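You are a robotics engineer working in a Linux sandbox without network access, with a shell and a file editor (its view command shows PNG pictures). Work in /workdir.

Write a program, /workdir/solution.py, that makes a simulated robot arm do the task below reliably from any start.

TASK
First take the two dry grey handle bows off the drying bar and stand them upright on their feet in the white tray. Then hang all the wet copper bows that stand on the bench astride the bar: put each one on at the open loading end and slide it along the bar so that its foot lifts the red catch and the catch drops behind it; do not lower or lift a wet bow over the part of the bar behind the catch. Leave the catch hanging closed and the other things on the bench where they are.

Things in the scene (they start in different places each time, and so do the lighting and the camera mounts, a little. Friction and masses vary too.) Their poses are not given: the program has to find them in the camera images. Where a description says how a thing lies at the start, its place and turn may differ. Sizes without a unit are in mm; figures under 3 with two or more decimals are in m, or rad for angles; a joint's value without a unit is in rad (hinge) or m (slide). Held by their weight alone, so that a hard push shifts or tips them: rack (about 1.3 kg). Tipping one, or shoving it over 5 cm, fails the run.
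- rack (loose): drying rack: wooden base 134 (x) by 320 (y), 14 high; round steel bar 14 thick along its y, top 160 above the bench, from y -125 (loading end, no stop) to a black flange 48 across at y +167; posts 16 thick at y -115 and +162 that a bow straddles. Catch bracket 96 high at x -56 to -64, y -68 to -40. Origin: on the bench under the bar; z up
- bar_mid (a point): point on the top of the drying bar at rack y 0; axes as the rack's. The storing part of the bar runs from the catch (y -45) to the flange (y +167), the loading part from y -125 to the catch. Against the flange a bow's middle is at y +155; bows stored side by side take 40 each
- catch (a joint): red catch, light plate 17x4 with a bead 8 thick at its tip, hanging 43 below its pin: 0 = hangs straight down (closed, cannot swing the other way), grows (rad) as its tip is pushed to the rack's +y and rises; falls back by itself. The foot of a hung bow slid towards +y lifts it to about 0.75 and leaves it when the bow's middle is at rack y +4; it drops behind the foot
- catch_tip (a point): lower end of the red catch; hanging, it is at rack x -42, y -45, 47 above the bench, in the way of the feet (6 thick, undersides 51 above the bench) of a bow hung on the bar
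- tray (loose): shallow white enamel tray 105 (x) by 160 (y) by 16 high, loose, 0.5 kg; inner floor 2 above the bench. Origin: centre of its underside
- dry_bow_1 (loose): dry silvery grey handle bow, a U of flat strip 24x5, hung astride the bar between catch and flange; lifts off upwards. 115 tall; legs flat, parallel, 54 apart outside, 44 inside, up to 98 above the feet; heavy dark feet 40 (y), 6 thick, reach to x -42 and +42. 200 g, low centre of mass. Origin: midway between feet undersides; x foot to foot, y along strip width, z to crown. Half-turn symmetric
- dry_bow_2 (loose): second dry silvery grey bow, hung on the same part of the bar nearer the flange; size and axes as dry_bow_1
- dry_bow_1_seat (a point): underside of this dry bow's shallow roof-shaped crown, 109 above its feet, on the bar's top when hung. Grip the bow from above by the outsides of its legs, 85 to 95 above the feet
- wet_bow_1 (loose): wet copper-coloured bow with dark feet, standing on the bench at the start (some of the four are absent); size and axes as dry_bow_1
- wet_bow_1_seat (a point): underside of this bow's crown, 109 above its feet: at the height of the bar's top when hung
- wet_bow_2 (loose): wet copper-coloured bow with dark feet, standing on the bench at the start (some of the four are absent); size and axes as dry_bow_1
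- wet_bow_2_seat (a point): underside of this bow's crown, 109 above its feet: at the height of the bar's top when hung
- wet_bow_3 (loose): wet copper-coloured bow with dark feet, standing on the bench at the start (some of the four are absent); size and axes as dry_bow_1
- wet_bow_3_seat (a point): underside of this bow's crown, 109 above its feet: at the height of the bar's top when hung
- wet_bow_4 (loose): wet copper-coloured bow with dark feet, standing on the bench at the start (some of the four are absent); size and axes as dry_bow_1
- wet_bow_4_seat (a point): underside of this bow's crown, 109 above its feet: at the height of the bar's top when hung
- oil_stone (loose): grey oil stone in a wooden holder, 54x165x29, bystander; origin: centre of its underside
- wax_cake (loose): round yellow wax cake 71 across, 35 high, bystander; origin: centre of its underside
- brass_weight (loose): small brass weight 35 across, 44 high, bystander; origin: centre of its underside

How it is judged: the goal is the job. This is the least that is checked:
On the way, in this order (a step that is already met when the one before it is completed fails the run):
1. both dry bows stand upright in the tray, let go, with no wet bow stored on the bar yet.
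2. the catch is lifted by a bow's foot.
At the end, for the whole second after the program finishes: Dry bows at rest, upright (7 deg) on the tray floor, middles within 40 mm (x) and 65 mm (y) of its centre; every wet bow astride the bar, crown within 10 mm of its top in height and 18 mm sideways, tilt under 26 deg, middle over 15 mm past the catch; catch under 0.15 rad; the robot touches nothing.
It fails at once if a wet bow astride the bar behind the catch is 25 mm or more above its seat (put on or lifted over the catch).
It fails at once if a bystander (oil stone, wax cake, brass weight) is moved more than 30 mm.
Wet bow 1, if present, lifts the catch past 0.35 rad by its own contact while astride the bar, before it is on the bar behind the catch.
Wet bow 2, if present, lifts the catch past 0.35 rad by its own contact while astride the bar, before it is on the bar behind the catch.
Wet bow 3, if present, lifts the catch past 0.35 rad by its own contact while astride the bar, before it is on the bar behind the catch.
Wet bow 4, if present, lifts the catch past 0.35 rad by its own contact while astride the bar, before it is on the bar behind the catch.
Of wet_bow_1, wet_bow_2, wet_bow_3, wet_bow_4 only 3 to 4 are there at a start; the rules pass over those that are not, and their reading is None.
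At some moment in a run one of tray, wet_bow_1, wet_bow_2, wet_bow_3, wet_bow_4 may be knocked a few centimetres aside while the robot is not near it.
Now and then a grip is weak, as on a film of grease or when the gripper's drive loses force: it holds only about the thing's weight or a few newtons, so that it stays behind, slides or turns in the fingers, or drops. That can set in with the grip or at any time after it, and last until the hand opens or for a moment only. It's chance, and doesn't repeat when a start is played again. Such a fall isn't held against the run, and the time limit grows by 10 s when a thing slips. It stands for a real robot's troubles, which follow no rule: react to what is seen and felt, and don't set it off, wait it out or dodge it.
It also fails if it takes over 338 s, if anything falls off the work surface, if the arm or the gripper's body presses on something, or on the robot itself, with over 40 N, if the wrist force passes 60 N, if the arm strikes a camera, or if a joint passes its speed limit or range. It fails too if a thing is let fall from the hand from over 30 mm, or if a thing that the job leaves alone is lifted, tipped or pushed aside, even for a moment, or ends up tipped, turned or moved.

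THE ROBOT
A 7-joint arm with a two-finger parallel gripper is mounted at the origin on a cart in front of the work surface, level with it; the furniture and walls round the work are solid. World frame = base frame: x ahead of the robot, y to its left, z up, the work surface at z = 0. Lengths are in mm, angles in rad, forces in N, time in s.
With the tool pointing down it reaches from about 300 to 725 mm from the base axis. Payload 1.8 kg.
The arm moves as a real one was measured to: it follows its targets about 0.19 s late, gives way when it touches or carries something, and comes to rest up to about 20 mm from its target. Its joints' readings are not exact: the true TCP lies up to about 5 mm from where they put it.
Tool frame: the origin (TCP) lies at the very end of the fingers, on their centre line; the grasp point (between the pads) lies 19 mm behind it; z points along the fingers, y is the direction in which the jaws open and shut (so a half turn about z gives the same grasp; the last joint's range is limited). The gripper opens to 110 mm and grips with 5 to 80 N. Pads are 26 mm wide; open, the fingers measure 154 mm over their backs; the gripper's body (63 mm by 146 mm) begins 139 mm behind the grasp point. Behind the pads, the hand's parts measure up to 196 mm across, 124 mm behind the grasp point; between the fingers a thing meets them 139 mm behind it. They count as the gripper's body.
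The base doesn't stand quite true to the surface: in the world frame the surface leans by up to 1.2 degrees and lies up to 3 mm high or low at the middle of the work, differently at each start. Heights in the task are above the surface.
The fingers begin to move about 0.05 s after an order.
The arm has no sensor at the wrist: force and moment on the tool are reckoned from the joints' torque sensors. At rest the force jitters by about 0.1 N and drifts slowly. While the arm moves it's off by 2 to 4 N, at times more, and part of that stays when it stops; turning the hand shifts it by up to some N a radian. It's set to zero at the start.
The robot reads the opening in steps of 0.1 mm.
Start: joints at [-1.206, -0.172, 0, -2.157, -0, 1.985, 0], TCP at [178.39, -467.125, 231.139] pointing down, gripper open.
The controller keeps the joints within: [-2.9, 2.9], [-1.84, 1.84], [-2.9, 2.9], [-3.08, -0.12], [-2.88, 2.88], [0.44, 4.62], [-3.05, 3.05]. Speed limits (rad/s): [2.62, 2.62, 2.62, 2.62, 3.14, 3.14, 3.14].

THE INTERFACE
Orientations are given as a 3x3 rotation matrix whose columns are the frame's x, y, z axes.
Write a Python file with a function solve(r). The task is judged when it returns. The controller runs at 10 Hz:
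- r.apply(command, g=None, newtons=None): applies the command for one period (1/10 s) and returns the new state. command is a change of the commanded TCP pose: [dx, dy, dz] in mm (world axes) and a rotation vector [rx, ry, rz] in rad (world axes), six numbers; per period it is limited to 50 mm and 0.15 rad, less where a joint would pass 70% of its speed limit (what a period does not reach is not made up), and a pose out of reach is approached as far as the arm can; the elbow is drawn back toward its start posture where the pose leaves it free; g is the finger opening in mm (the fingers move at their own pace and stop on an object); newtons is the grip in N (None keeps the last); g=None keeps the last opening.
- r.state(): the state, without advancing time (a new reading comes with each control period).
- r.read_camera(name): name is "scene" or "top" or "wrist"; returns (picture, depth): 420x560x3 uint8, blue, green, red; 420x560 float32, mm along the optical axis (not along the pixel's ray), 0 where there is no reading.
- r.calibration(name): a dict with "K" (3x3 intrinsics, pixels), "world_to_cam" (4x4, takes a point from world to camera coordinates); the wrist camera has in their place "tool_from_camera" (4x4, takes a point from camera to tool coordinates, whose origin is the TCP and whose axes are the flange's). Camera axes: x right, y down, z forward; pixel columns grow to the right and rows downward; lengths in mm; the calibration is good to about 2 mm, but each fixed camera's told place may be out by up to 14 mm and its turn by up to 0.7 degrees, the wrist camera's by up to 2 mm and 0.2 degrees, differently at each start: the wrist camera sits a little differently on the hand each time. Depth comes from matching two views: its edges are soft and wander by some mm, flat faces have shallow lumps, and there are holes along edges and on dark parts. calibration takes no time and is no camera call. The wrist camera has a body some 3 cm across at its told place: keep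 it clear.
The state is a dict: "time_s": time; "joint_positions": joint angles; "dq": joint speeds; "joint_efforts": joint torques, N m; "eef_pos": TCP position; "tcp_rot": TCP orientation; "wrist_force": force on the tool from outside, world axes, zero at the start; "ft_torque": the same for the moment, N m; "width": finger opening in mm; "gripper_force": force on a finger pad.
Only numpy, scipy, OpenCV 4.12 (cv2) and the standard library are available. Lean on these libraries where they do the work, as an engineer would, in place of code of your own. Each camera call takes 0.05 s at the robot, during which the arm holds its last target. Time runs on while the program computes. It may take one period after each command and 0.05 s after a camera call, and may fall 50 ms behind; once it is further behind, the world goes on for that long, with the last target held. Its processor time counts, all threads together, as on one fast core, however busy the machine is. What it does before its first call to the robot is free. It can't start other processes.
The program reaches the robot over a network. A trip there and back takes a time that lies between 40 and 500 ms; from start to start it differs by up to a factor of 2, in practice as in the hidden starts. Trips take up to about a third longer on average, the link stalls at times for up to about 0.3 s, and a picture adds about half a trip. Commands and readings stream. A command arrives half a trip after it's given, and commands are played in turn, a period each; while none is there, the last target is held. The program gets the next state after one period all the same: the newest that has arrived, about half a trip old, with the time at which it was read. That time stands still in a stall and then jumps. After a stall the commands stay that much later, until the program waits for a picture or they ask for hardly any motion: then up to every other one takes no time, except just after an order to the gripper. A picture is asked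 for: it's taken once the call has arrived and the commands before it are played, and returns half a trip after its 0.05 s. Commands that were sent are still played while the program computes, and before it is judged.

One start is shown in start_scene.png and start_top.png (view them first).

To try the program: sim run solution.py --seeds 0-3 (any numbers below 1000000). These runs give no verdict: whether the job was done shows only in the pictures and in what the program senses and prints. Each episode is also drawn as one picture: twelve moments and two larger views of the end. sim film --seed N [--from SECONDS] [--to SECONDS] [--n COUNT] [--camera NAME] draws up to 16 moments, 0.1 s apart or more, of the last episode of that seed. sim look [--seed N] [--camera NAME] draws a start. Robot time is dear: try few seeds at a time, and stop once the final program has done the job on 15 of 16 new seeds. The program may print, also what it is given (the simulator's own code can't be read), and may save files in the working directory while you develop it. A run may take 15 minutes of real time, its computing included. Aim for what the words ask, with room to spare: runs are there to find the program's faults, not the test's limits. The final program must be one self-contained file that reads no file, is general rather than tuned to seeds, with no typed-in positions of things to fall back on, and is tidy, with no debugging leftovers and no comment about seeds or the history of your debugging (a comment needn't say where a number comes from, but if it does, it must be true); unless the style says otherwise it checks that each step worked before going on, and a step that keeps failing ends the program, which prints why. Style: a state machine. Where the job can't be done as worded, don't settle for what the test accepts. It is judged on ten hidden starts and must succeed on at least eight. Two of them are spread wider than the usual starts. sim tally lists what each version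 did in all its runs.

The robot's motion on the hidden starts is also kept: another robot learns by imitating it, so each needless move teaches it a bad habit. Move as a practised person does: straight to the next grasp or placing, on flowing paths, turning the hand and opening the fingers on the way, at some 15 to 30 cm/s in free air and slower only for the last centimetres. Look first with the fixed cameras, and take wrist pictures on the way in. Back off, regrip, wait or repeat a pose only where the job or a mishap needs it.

View /workdir/start_scene.png

View /workdir/start_top.png

```bash
cd /workdir; ls -la; sim --help; sim run --help; sim look --help; sim film --help; nproc; python3 -c "import numpy, scipy, cv2; print(numpy.__version__, scipy.__version__, cv2.__version__)"
```

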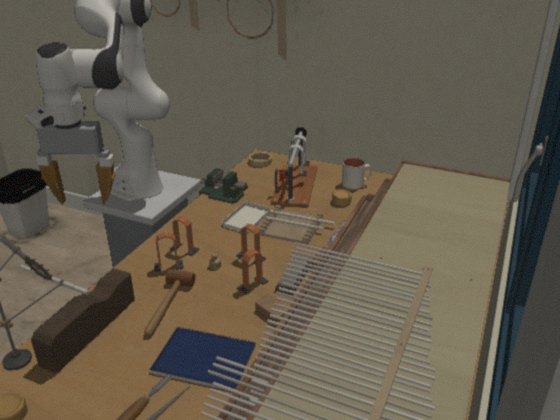

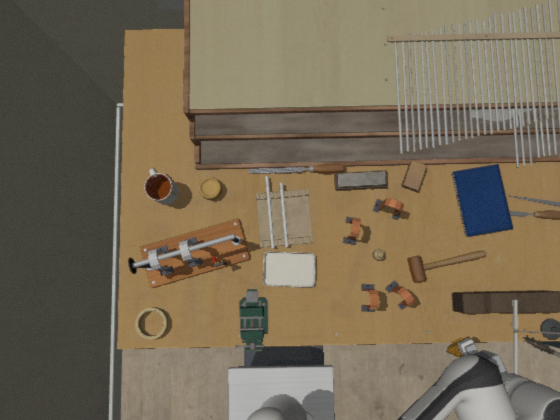

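```text
total 724
drwxr-xr-x  3 agent agent   4096 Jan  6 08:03 .
drwxr-xr-x 23 root  root    4096 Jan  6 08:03 ..
drwxr-xr-x  2 agent agent   4096 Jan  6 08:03 pics
-rw-r--r--  1 agent agent 379581 Jan  1  1970 start_scene.png
-rw-r--r--  1 agent agent 344601 Jan  1  1970 start_top.png
usage: sim [-h] {run,look,film,tally} ...

positional arguments:
  {run,look,film,tally}

options:
  -h, --help            show this help message and exit
usage: sim run [-h] [--seeds SEEDS] [--film] program

positional arguments:
  program

options:
  -h, --help     show this help message and exit
  --seeds SEEDS
  --film
usage: sim look [-h] [--seed SEED] [--camera CAMERA]

options:
  -h, --help       show this help message and exit
  --seed SEED
  --camera CAMERA
usage: sim film [-h] [--seed SEED] [--from START] [--to STOP] [--n N]
                [--camera CAMERA]

options:
  -h, --help       show this help message and exit
  --seed SEED
  --from START
  --to STOP
  --n N
  --camera CAMERA
4
2.3.5 1.16.1 4.12.0
```

```bash
cd /workdir; mkdir -p data; cat > cap.py <<'E'
import numpy as np, pickle, time, os
def solve(r):
    d={}
    d['s']=r.state()
    for n in ('top','scene','wrist'):
        d[n]=r.read_camera(n); d[n+'_cal']=r.calibration(n)
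        print(n, r.state()['time_s'])
    d['top2']=r.read_camera('top')
    k=len(os.listdir('data'))
    pickle.dump(d,open('data/c%d.pkl'%k,'wb'))
    print(k,d['s'], d['top_cal'],d['scene_cal'],d['wrist_cal'])
E
sim run cap.py --seeds 0-0; ls data pics; sim tally
```

```text
seed 0: ran (2.59 s)
  peaks (forces smoothed over 0.04 s; joint_speed as a share of its limit): {'wrist_N': 0.05, 'joint_speed': 0.0}
  printed:
    top 0.225
    scene 0.575
    wrist 0.875
    0 {'time_s': 0.0, 'joint_positions': array([-1.20602268e+00, -1.69153434e-01,  5.16495525e-05, -2.16267389e+00,
           -2.38113828e-07,  1.98464490e+00,  4.27767348e-05]), 'dq': array([-3.14667598e-03, -1.29658467e-03, -2.18940267e-03,  2.34256105e-05,
            1.60499852e-03,  5.01442569e-03,  3.33805381e-04]), 'joint_efforts': array([ -0.11501715, -27.66502856,  -0.28271669,  26.26184411,
             0.71631657,   2.9783507 ,   0.03874229]), 'eef_pos': array([ 177.34762272, -464.3595786 ,  227.01465372]), 'tcp_rot': array([[ 3.56731409e-01, -9.34201596e-01, -3.17495392e-03],
           [-9.34164829e-01, -3.56745537e-01,  8.28813585e-03],
           [-8.87544038e-03,  9.29191120e-06, -9.99960612e-01]]), 'wrist_force': array([0., 0., 0.]), 'ft_torque': array([-0.00140202, -0.00090688, -0.00210886]), 'gripper_force': 0.0, 'width': 110.49} {'K': array([[454.38655529,   0.        , 285.70692346],
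           [  0.        , 454.38655529, 220.605812  ],
           [  0.        ,   0.        ,   1.        ]]), 'world_to_cam': array([[-3.02356891e-03, -9.99945864e-01, -9.95620941e-03,
             3.93495714e+00],
           [-9.95417934e-01,  3.96112222e-03, -9.55376713e-02,
             6.05778934e+02],
           [ 9.55719371e-02,  9.62172466e-03, -9.95376023e-01,
             1.37936700e+03],
           [ 0.00000000e+00,  0.00000000e+00,  0.00000000e+00,
             1.00000000e+00]])} {'K': array([[551.77144865,   0.        , 288.54698168],
           [  0.        , 551.77144865, 196.71539159],
           [  0.        ,   0.        ,   1.        ]]), 'world_to_cam': array([[ 9.14175579e-01,  4.04719478e-01, -2.20262312e-02,
            -5.05767941e+02],
           [ 1.65299420e-01, -4.21892165e-01, -8.91450000e-01,
             2.16978664e+01],
           [-3.70079873e-01,  8.11300897e-01, -4.52583409e-01,
             2.05621610e+03],
           [ 0.00000000e+00,  0.00000000e+00,  0.00000000e+00,
             1.00000000e+00]])} {'K': array([[363.6901695 ,   0.        , 276.35086504],
           [  0.        , 363.6901695 , 207.50114437],
           [  0.        ,   0.        ,   1.        ]]), 'tool_from_camera': array([[-6.54350925e-04, -9.77011310e-01, -2.13186473e-01,
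             6.93177152e+01],
           [ 9.99999780e-01, -6.62029672e-04, -3.53695246e-05,
             2.93354749e+00],
           [-1.06579346e-04, -2.13186450e-01,  9.77011528e-01,
            -2.20716712e+02],
           [ 0.00000000e+00,  0.00000000e+00,  0.00000000e+00,
             1.00000000e+00]])}
1 run
data:
c0.pkl

pics:
version 1, cap.py: 1 runs, on seeds 0; peak wrist force 0 N, highest fall 0 mm, largest shift of a thing to be left alone 0 mm
The program as it stands hasn't run.
```

```bash
cd /workdir; sim run cap.py --seeds 1-11 | grep -E "seed|top |wrist " ; ls data pics; cat > v.py <<'E'
import pickle,cv2,numpy as np
ims=[];im2=[]
for k in range(12):
    d=pickle.load(open(f'data/c{k}.pkl','rb'))
    ims.append(d['top'][0]); im2.append(d['scene'][0])
cv2.imwrite('a.png',np.vstack([np.hstack(ims[i:i+3]) for i in range(0,12,3)]))
cv2.imwrite('b.png',np.vstack([np.hstack(im2[i:i+3]) for i in range(0,12,3)]))
E
python3 v.py
```

View /workdir/a.png

View /workdir/b.png

```text
seed 1: ran (2.82 s)
    top 0.2667
    wrist 1.0167
seed 2: ran (2.59 s)
    top 0.2667
    wrist 0.8917
seed 3: ran (2.98 s)
    top 0.3083
    wrist 1.0917
seed 4: ran (3.17 s)
    top 0.2917
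    wrist 1.275
seed 5: ran (3.15 s)
    top 0.45
    wrist 1.325
seed 6: ran (2.63 s)
    top 0.175
    wrist 0.775
seed 7: ran (3.18 s)
    top 0.4
    wrist 1.275
seed 8: ran (2.57 s)
    top 0.2417
    wrist 0.9083
seed 9: ran (2.95 s)
    top 0.325
    wrist 1.1583
seed 10: ran (2.99 s)
    top 0.2667
    wrist 1.15
seed 11: ran (2.8 s)
    top 0.275
    wrist 1.0667
data:
c0.pkl
c1.pkl
c10.pkl
c11.pkl
c2.pkl
c3.pkl
c4.pkl
c5.pkl
c6.pkl
c7.pkl
c8.pkl
c9.pkl

pics:
```

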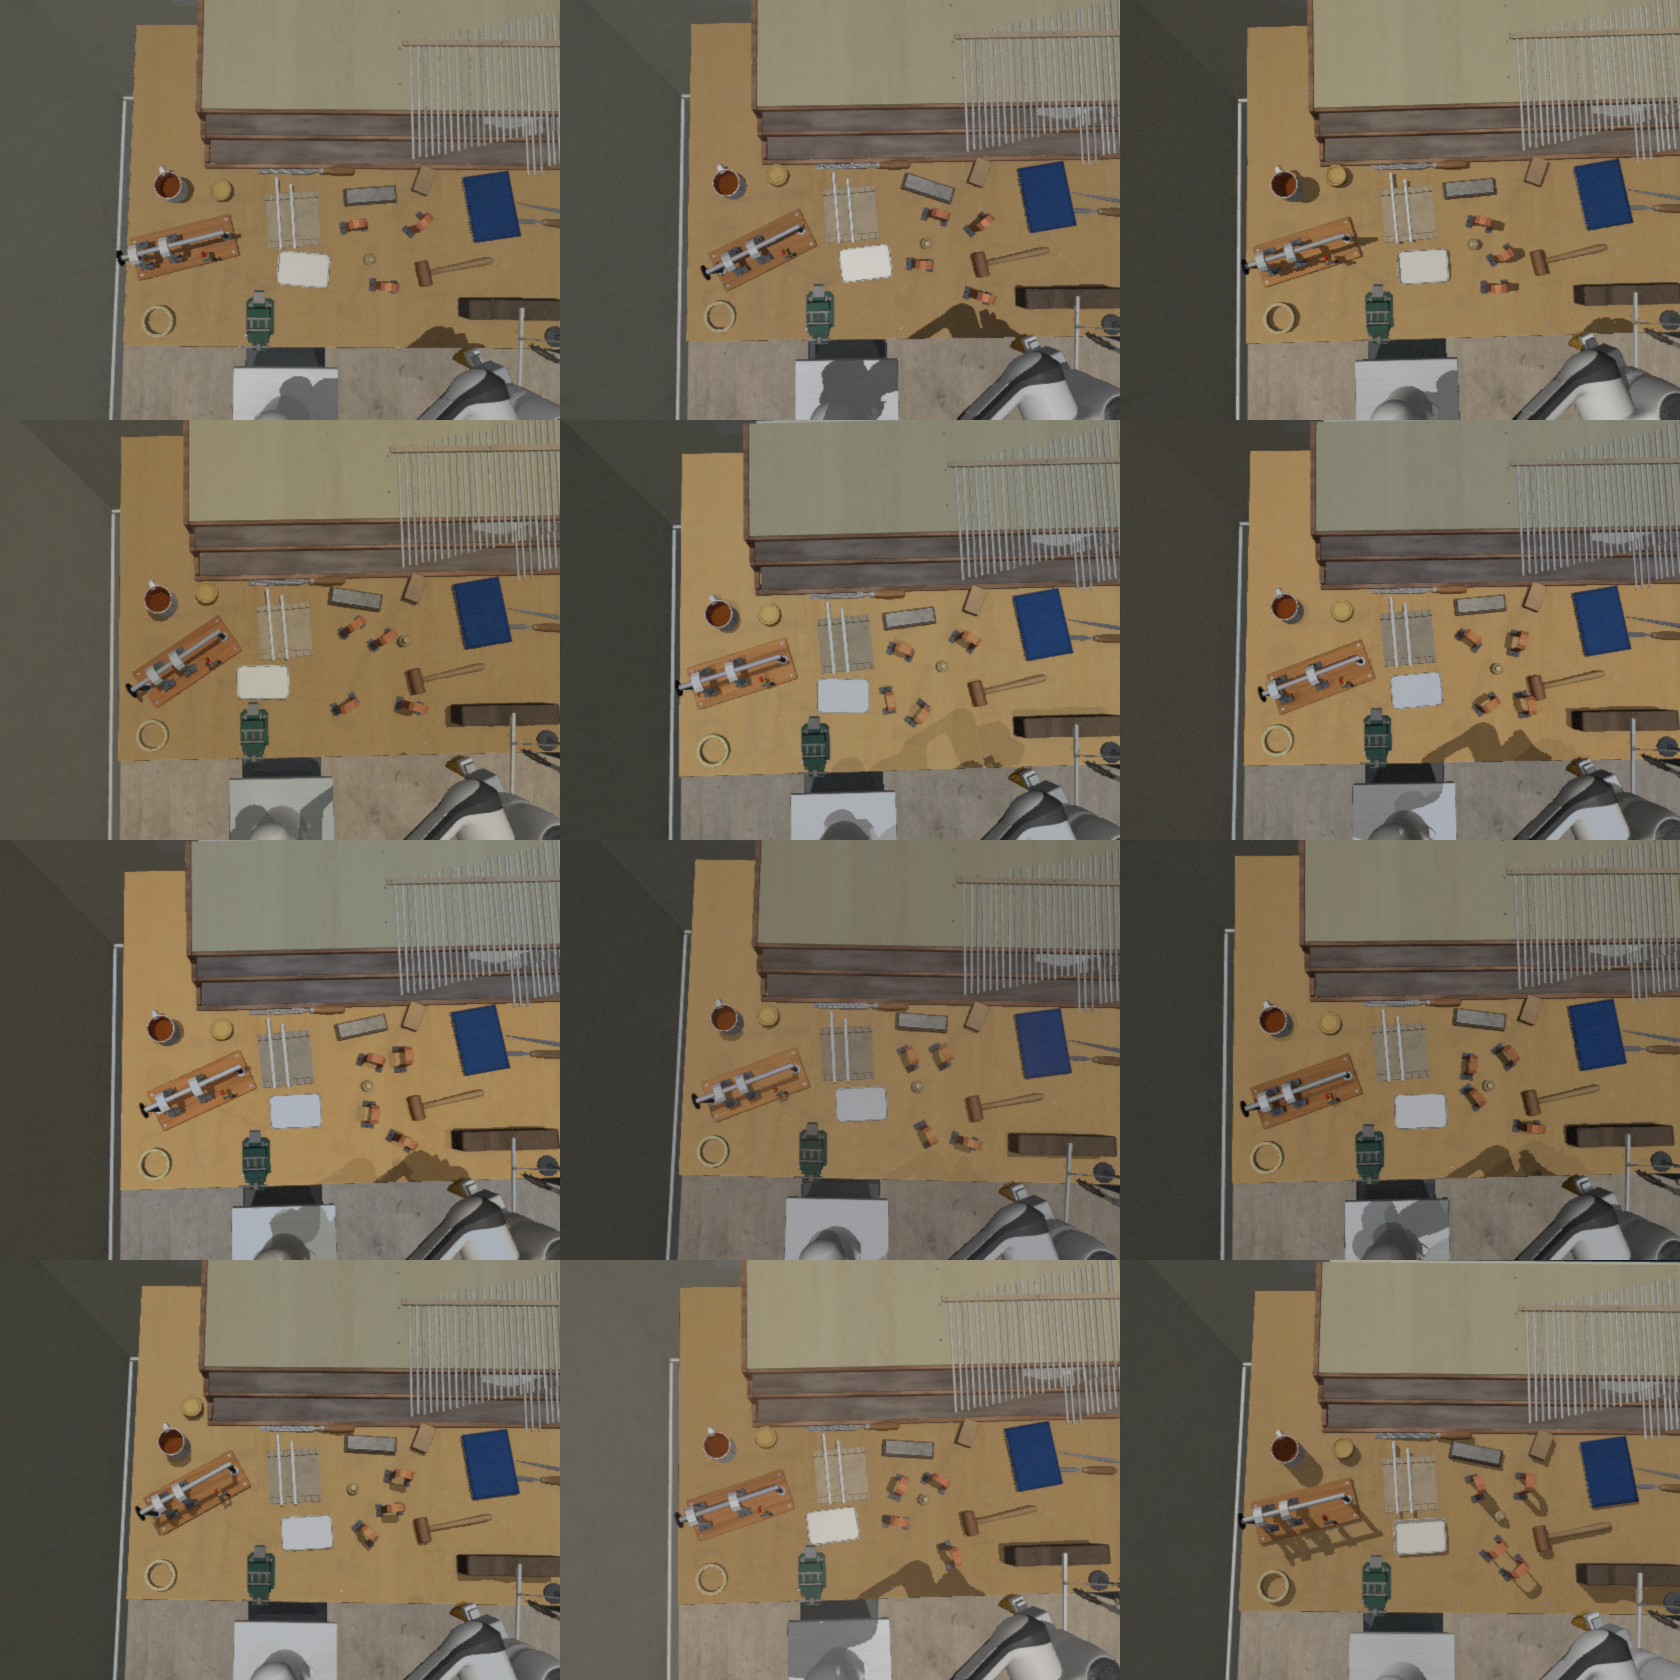

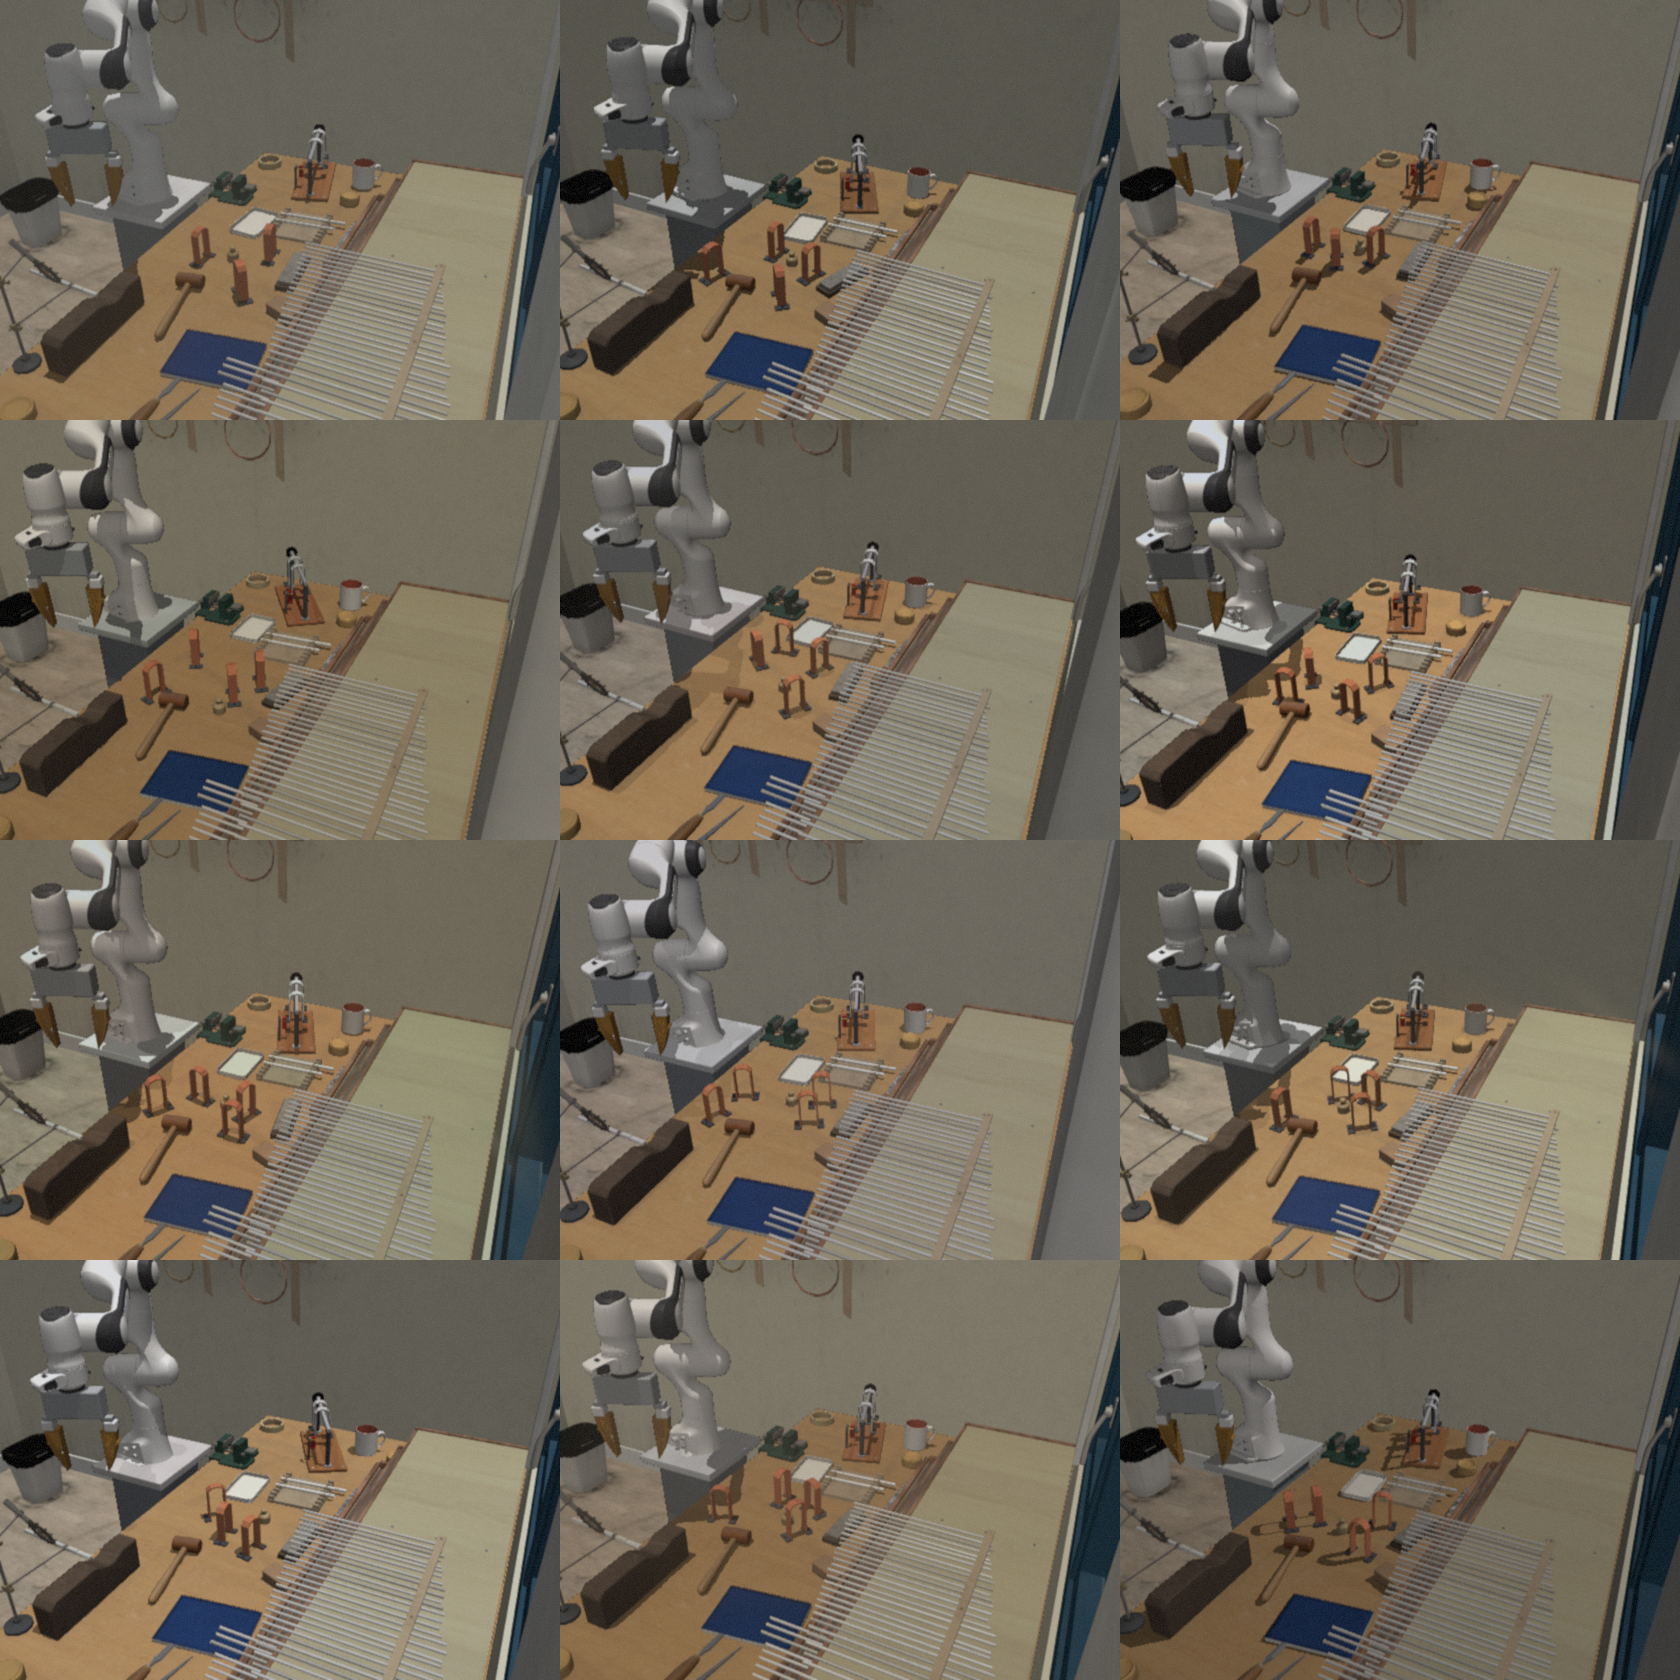

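```bash
cd /workdir; cat > u.py <<'E'
import pickle,cv2,numpy as np
def cloud(dep,K,T):
    v,u=np.mgrid[:dep.shape[0],:dep.shape[1]]
    P=np.stack([(u-K[0,2])/K[0,0]*dep,(v-K[1,2])/K[1,1]*dep,dep],-1)
    return P@T[:3,:3].T+T[:3,3]
def hv(z,valid,lo=-20,hi=180):
    c=cv2.applyColorMap(np.clip((z-lo)/(hi-lo)*255,0,255).astype(np.uint8),cv2.COLORMAP_TURBO);c[~valid]=0;return c
E
cat > v.py <<'E'
from u import *
rows=[]
for k in (0,3,11):
    d=pickle.load(open(f'data/c{k}.pkl','rb'))
    im,dep=d['top'];c=d['top_cal']
    P=cloud(dep,c['K'],np.linalg.inv(c['world_to_cam']))
    s=np.s_[150:350,100:460]
    rows.append(cv2.resize(np.hstack([im[s],hv(P[...,2],dep>0)[s]]),None,fx=2.7,fy=2.7,interpolation=cv2.INTER_NEAREST))
    for uv in [(130,340),(250,170),(300,270),(180,250),(380,285),(420,225),(500,340)]: print(uv,P[uv[1],uv[0]].round())
cv2.imwrite('a.png',np.vstack(rows))
im,dep=d['scene'];c=d['scene_cal']
P=cloud(dep,c['K'],np.linalg.inv(c['world_to_cam']))
cv2.imwrite('b.png',cv2.resize(np.vstack([np.hstack([im,hv(P[...,2],dep>0)]),np.hstack([d['wrist'][0],hv(d['wrist'][1],d['wrist'][1]>0,100,700)])]),None,fx=1.5,fy=1.5))
E
python3 v.py
```

View /workdir/a.png

View /workdir/b.png

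```text
(130, 340) [242. 478.  20.]
(250, 170) [769. 115.  14.]
(300, 270) [453. -42.  11.]
(180, 250) [516. 329.  26.]
(380, 285) [ 410. -273.   91.]
(420, 225) [ 584. -390.  109.]
(500, 340) [ 238. -654.    3.]
(130, 340) [ 484.   -2. 1419.]
(250, 170) [726. 105. -10.]
(300, 270) [408. -47.  -3.]
(180, 250) [ 484.   -2. 1419.]
(380, 285) [ 356. -296.  -11.]
(420, 225) [ 542. -429.  -13.]
(500, 340) [   13. -1026.  -793.]
(130, 340) [225. 464. -15.]
(250, 170) [758. 107.   4.]
(300, 270) [445. -55.  -9.]
(180, 250) [500. 312.  31.]
(380, 285) [ 403. -281.   99.]
(420, 225) [ 589. -430.   -1.]
(500, 340) [ 239. -666.   -0.]
```

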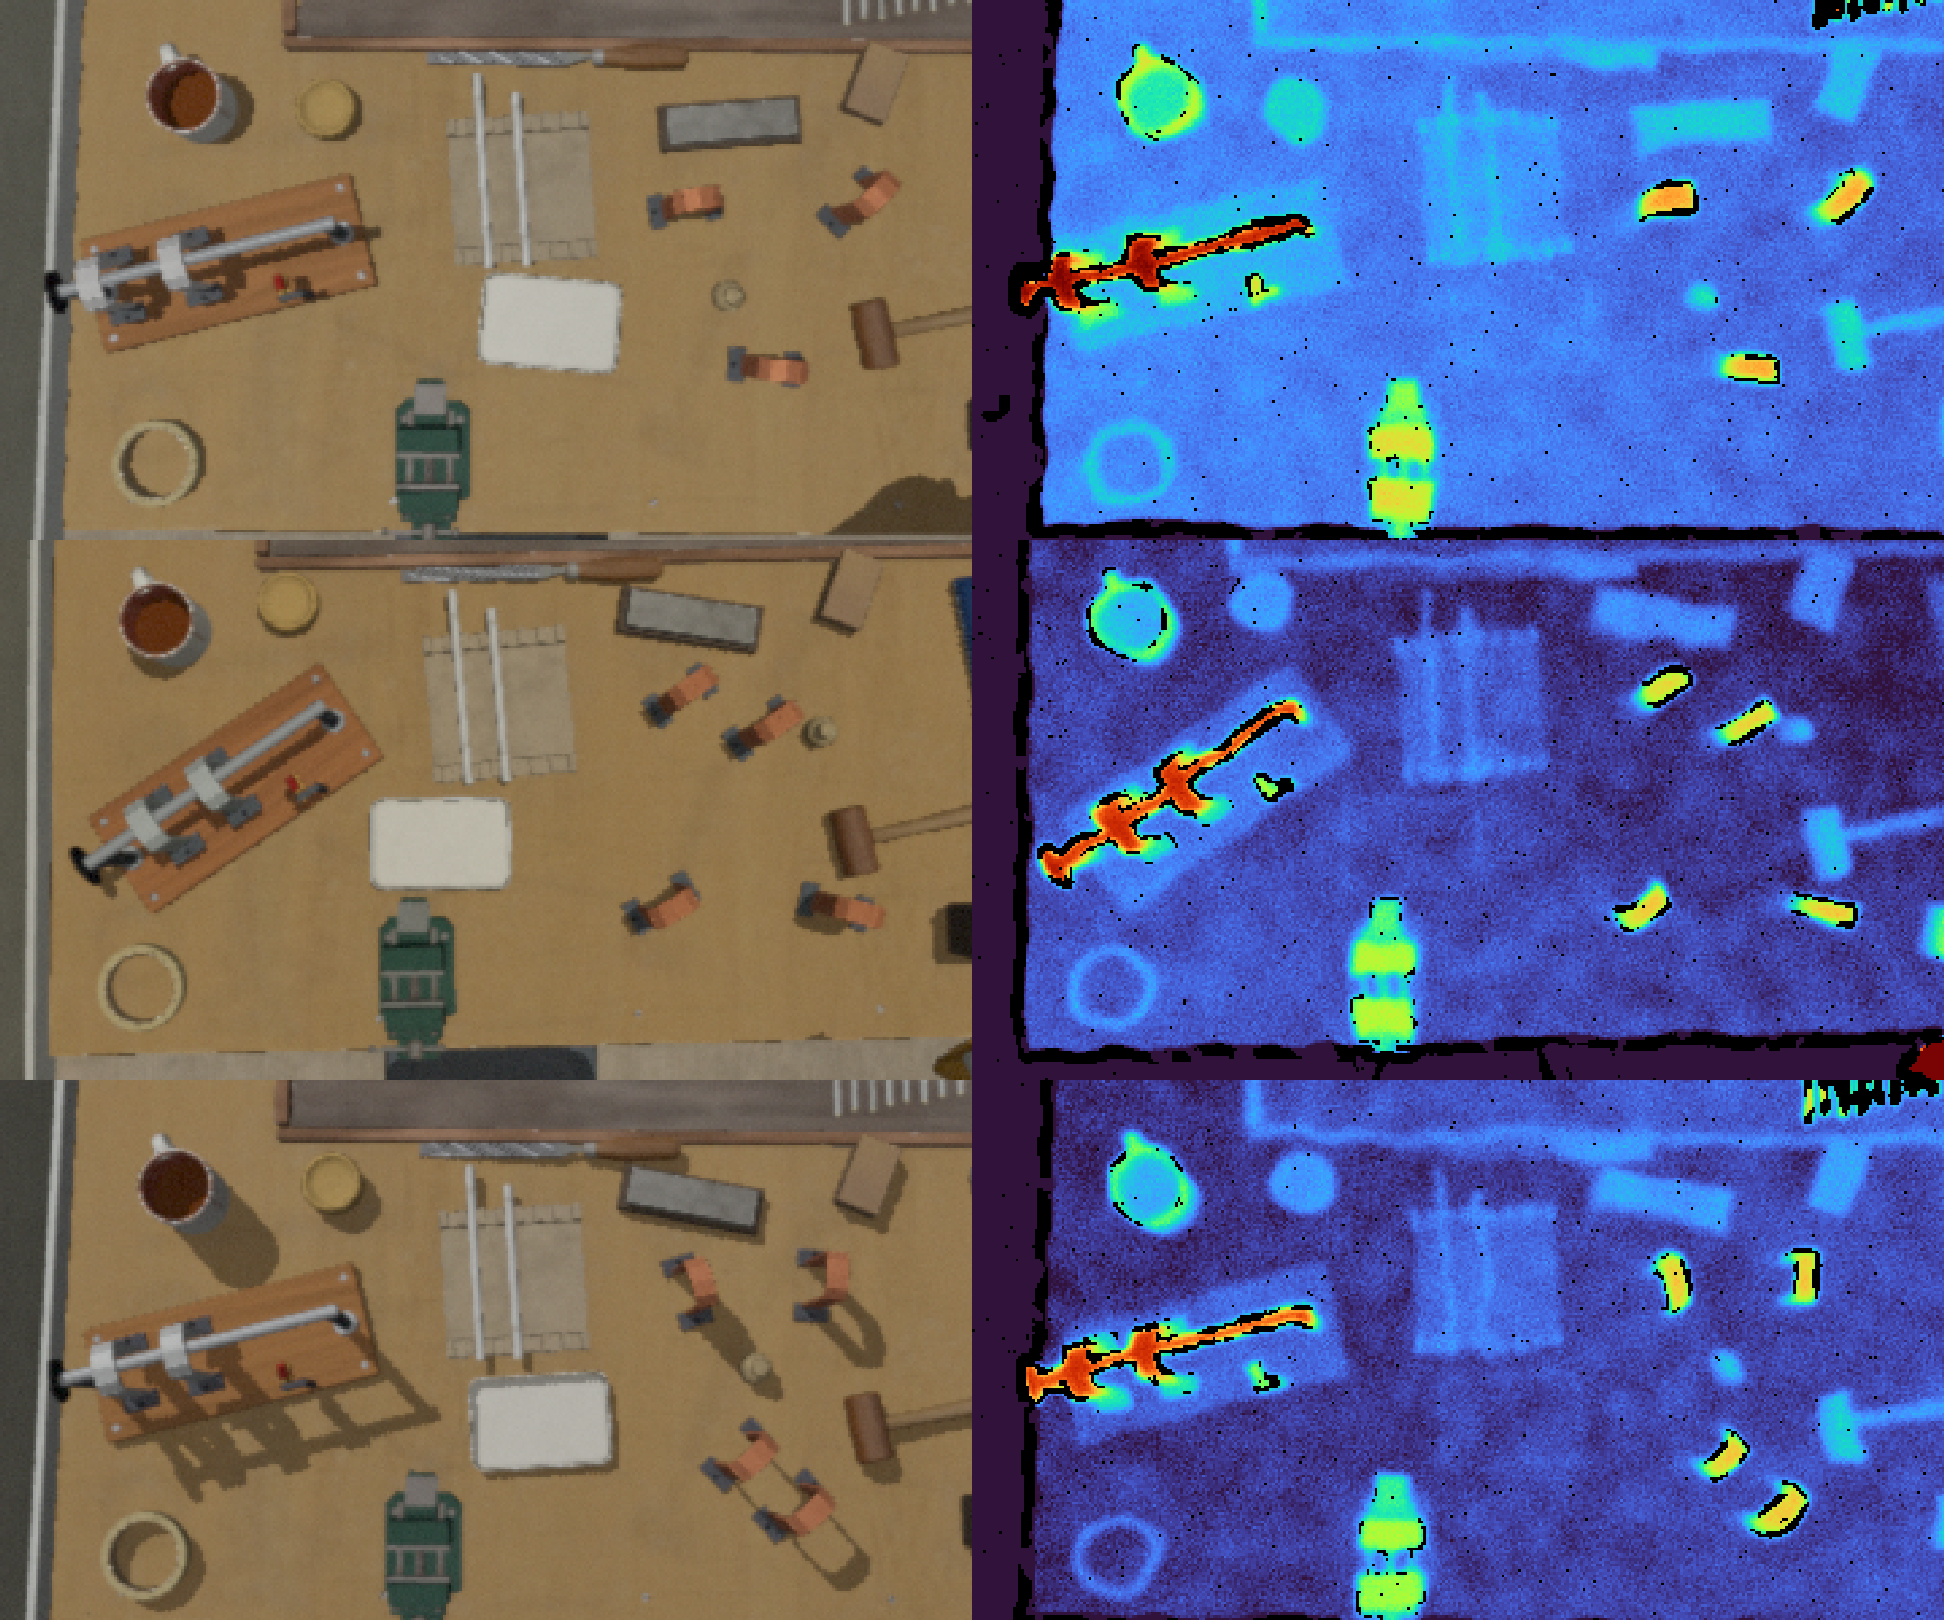

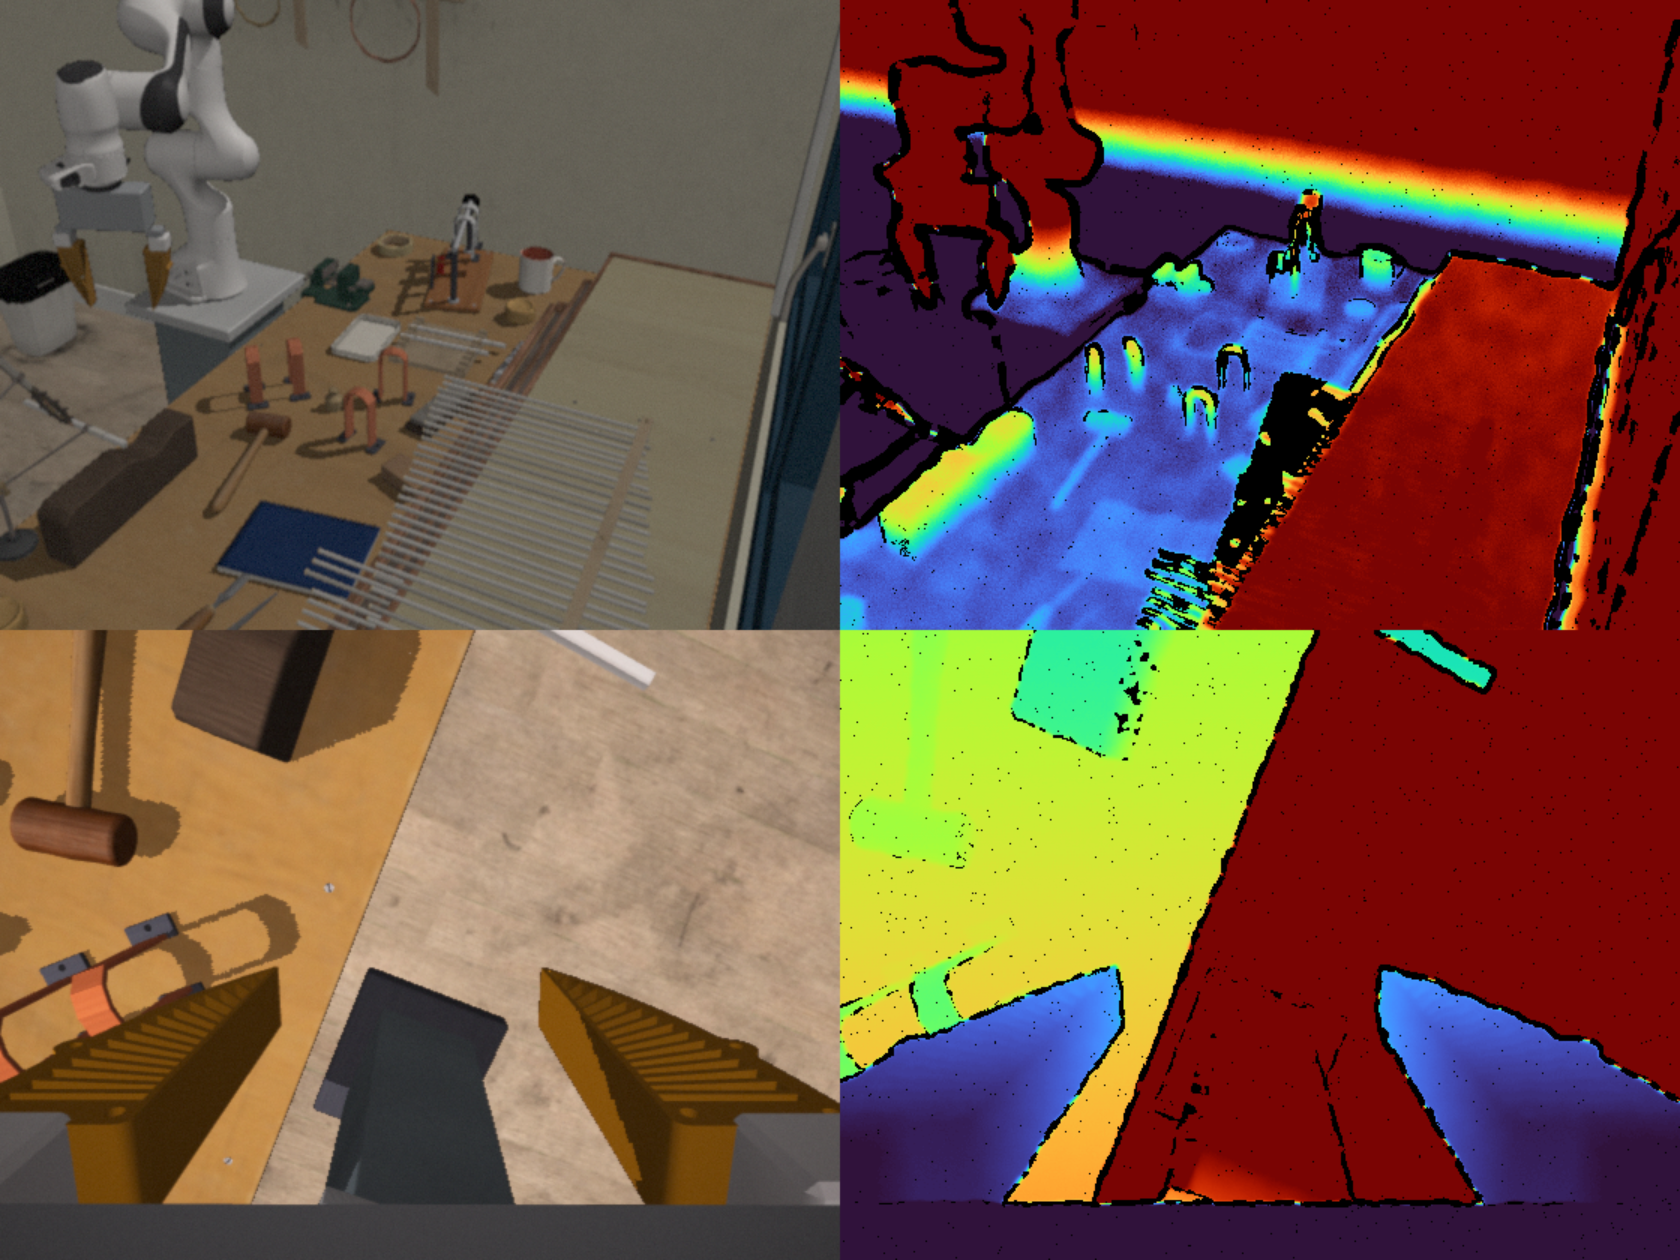

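```bash
cd /workdir; cat > v.py <<'E'
from u import *
def fitplane(P):
    A=np.c_[P[:,:2],np.ones(len(P))];z=P[:,2]
    c=np.array([0,0,np.median(z)])
    for t in (25,12,6,4,4):
        m=abs(z-A@c)<t; c=np.linalg.lstsq(A[m],z[m],rcond=None)[0]
    return c
for k in range(12):
    d=pickle.load(open(f'data/c{k}.pkl','rb'))
    im,dep=d['top'];c=d['top_cal']
    P=cloud(dep,c['K'],np.linalg.inv(c['world_to_cam']))
    R=np.hypot(P[...,0],P[...,1])
    ws=(dep>0)&(R>250)&(R<790)&(P[...,0]>200)&(P[...,0]<760)
    pl=fitplane(P[ws&(abs(P[...,2])<50)][::5])
    h=P[...,2]-P[...,:2]@pl[:2]-pl[2]
    m=(ws&(h>85)&(h<200)).astype(np.uint8)
    n,lab=cv2.connectedComponents(cv2.dilate(m,np.ones((3,3))))
    hsv=cv2.cvtColor(im,cv2.COLOR_BGR2HSV)
    print(k,pl.round(3))
    for i in range(1,n):
        q=(lab==i)&(m>0)
        if q.sum()<20: continue
        (cx,cy),(a,b),an=cv2.minAreaRect(P[q][:,:2].astype(np.float32))
        if a<b:a,b,an=b,a,an+90
        print('   ',q.sum(),np.round([cx,cy,a,b,an,np.percentile(h[q],80)]),np.median(hsv[q],0))
E
python3 v.py
```

```text
0 [-1.0000e-03  1.2000e-02  1.0605e+01]
    135 [ 593. -405.   54.   23.  139.  110.] [ 10. 141. 150.]
    140 [ 591. -209.   52.   24.   98.  113.] [ 11. 140. 150.]
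    663 [522. 329. 305.  60. 101. 157.] [ 30.   4. 147.]
    102 [ 409. -296.   44.   19.   84.  110.] [ 11.  140.  149.5]
    460 [ 341. -565.   90.   52.   99.   96.] [14. 71. 76.]
    641 [ 311. -680.  123.   87.   21.  109.] [16. 67. 76.]
    110 [331.  80.  56.  24.  86.  90.] [78.  85.5 76. ]
    99 [271.  84.  50.  27.  75.  91.] [77. 81. 74.]
    32 [ 238. -698.   27.   11.   65.  136.] [17.  43.5 61. ]
    41 [ 219. -713.   33.   13.   63.  179.] [16. 48. 68.]
1 [ 1.900e-02 -1.000e-03 -5.851e+00]
    93 [ 594. -301.   47.   20.   74.  108.] [ 10. 137. 155.]
    120 [ 564. -433.   54.   21.  137.  113.] [ 10.  136.5 153. ]
    636 [490. 256. 308.  57. 114. 157.] [120.   8. 139.]
    83 [ 445. -243.   45.   17.   83.  110.] [ 10. 136. 157.]
    1075 [ 330. -640.  193.  126.   58.  105.] [14. 67. 78.]
    132 [ 343. -424.   60.   19.   78.  110.] [ 10. 135. 154.]
    122 [320.  68.  60.  26.  80.  90.] [79. 85. 82.]
    111 [262.  66.  50.  23.  90.  91.] [78. 80. 82.]
    30 [ 235. -706.   19.   11.   65.  148.] [15.  38.  56.5]
    27 [ 219. -727.   35.   10.   62.  169.] [17. 51. 59.]
2 [0.009 0.018 7.119]
    115 [ 581. -239.   47.   23.   69.  107.] [ 11. 141. 149.]
    705 [503. 318. 304.  59. 105. 155.] [ 60.   4. 142.]
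    96 [ 477. -302.   53.   17.  111.  110.] [ 10. 141. 148.]
    102 [ 377. -277.   51.   19.  101.  110.] [ 11.  140.  151.5]
    596 [ 318. -674.  129.   89.   25.  110.] [16. 73. 84.]
    413 [ 345. -567.   82.   53.   89.   94.] [15. 77. 79.]
    96 [335.  82.  53.  23.  89.  89.] [77.  88.5 73. ]
    96 [274.  81.  53.  29.  89.  90.] [76.  81.5 73. ]
3 [-0.017  0.008  1.395]
    103 [ 606. -214.   48.   21.  121.  110.] [ 11. 148. 155.]
    796 [499. 321. 326.  66. 122. 156.] [ 40.  13. 130.]
    109 [ 563. -305.   55.   18.  120.  113.] [ 11. 151. 154.]
    113 [ 364. -186.   50.   20.  127.  112.] [ 11. 150. 154.]
    99 [ 358. -382.   52.   18.   79.  114.] [ 11. 151. 155.]
    1213 [ 326. -619.  200.  139.   59.  106.] [16. 81. 76.]
    111 [317.  99.  55.  24.  89.  91.] [75. 87. 70.]
    126 [255.  98.  53.  26.  89.  90.] [74. 81. 70.]
    30 [ 228. -687.   35.    8.   63.  141.] [19.5 52.5 49.5]
    21 [ 210. -705.   33.    4.   65.  168.] [19. 65. 50.]
4 [-1.300e-02 -2.000e-03 -6.766e+00]
    132 [ 595. -388.   55.   28.   51.  113.] [ 13. 131. 167.]
    87 [ 565. -189.   48.   17.   66.  110.] [ 13. 132. 169.]
    715 [509. 329. 326.  68. 101. 157.] [120.  11. 155.]
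    91 [ 416. -139.   46.   17.   17.  113.] [ 13. 130. 169.]
    90 [ 370. -230.   46.   18.  140.  109.] [ 13. 131. 169.]
    1138 [ 321. -628.  198.  138.   57.  105.] [15. 73. 86.]
    115 [311.  87.  50.  22.  97.  91.] [81. 93. 64.]
    112 [255.  86.  49.  23.  88.  93.] [81. 92. 63.]
    33 [ 207. -713.   41.   11.   77.  181.] [19. 52. 54.]
5 [-1.000e-03  1.800e-02 -7.163e+00]
    90 [ 594. -217.   48.   18.   49.  110.] [ 12. 142. 166.]
    86 [ 580. -367.   49.   19.  168.  111.] [ 12.  144.  163.5]
    760 [484. 267. 307.  64. 107. 154.] [108.  10. 146.]
    108 [ 388. -263.   51.   19.  126.  110.] [ 12.  143.5 164. ]
    94 [ 386. -381.   48.   22.    9.  112.] [ 12. 145. 166.]
    553 [ 295. -687.  137.   82.   10.  108.] [15. 79. 84.]
    386 [ 334. -578.   97.   51.   93.   94.] [14. 81. 89.]
    159 [324.  81.  59.  29.  85.  93.] [83. 95. 62.]
    82 [262.  84.  50.  20.  92.  91.] [83. 93. 63.]
6 [-5.000e-03 -2.000e-03  4.038e+00]
    93 [ 595. -393.   45.   24.    0.  111.] [ 11. 144. 167.]
    96 [ 591. -292.   45.   21.   62.  112.] [ 11. 142. 168.]
    763 [516. 249. 306.  65. 113. 155.] [102.  14. 159.]
    91 [ 423. -284.   47.   20.  179.  110.] [ 11. 143. 168.]
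    936 [ 332. -634.  184.  129.   55.  105.] [15. 87. 87.]
    101 [ 339. -376.   54.   19.   59.  112.] [ 11. 143. 168.]
    118 [321.  74.  53.  25.  99.  91.] [85.  98.5 65. ]
    66 [262.  72.  50.  20.  89.  89.] [85. 99. 65.]
    40 [ 231. -709.   26.   12.   45.  177.] [16. 57. 54.]
7 [-9.000e-03 -4.000e-03  9.102e+00]
    96 [ 610. -325.   48.   19.   29.  112.] [ 12.  135.5 152. ]
    94 [ 594. -223.   42.   23.   23.  109.] [ 12. 133. 153.]
    669 [494. 281. 314.  60. 113. 157.] [120.   9. 140.]
    98 [ 360. -280.   51.   21.   24.  109.] [ 12.  137.  151.5]
    960 [ 335. -634.  196.  126.   58.  107.] [14. 77. 79.]
    120 [323.  74.  53.  27.  87.  91.] [65. 47. 60.]
    97 [ 342. -399.   51.   18.   73.  109.] [ 12. 137. 151.]
    110 [261.  77.  50.  27.  91.  91.] [73.  56.5 58. ]
    49 [ 239. -713.   39.   16.   42.  169.] [16. 60. 51.]
8 [ 0.024  0.017 -8.283]
    115 [ 593. -347.   53.   23.   40.  112.] [ 11. 146. 135.]
    99 [ 558. -231.   47.   22.  165.  110.] [ 11. 146. 135.]
    697 [489. 283. 305.  60. 116. 156.] [ 90.   6. 129.]
    104 [ 465. -244.   49.   22.   43.  108.] [ 11. 146. 135.]
    120 [ 372. -406.   54.   19.   85.  110.] [ 11. 145. 135.]
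    1019 [ 341. -630.  188.  120.   58.  107.] [14. 72. 72.]
    116 [326.  76.  50.  25.  97.  92.] [80. 95. 57.]
    114 [265.  75.  56.  22.  83.  91.] [80. 91. 58.]
    74 [ 231. -721.   69.   16.   65.  168.] [17.  54.  44.5]
9 [-8.0000e-03 -7.0000e-03  1.0147e+01]
    726 [562. 302. 307.  66. 117. 154.] [ 75.    6.  148.5]
    111 [ 619. -341.   52.   22.   85.  110.] [ 12. 137. 163.]
    95 [ 515. -315.   49.   18.   92.  110.] [ 12. 139. 164.]
    104 [ 441. -235.   48.   24.   47.  114.] [ 12. 137. 163.]
    1105 [ 346. -618.  187.  131.   58.  104.] [15. 74. 83.]
    92 [340.  87.  47.  21.  96.  92.] [80.  91.5 66. ]
    53 [279.  90.  56.  17.  91.  90.] [80. 89. 67.]
    66 [ 242. -697.   53.   17.   54.  172.] [17. 57. 49.]
10 [-0.015  0.019  3.17 ]
    112 [ 574. -316.   56.   20.   54.  109.] [ 11. 139. 164.]
    105 [ 562. -200.   50.   21.  153.  114.] [ 11. 136. 167.]
    655 [515. 317. 302.  63. 103. 155.] [120.   5. 144.]
    87 [ 452. -183.   45.   18.   87.  111.] [ 11. 137. 169.]
    115 [ 343. -350.   54.   20.   20.  111.] [ 11. 139. 167.]
    943 [ 328. -625.  191.  136.   55.  106.] [14. 74. 83.]
    60 [325.  85.  54.  18.  88.  89.] [68. 56. 85.]
    131 [265.  88.  56.  27.  89.  91.] [69. 54. 84.]
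    26 [ 214. -726.   64.   13.   63.  164.] [17. 60. 57.]
11 [ 2.000e-03 -7.000e-03 -8.158e+00]
    99 [ 589. -368.   50.   19.  175.  111.] [ 10. 139. 153.]
    119 [ 580. -227.   56.   21.   17.  110.] [ 10. 139. 153.]
    752 [496. 314. 305.  59. 102. 158.] [ 90.   5. 139.]
    94 [ 391. -280.   43.   20.  142.  112.] [ 10. 139. 157.]
    141 [ 334. -339.   54.   24.  135.  112.] [ 10. 139. 154.]
    1128 [ 321. -631.  192.  133.   56.  106.] [14. 70. 76.]
    146 [304.  79.  55.  23.  91.  93.] [78. 85. 69.]
    104 [249.  82.  57.  23. 105.  89.] [76.  76.5 69.5]
    34 [ 206. -711.   44.    8.   66.  172.] [17. 64. 66.]
```

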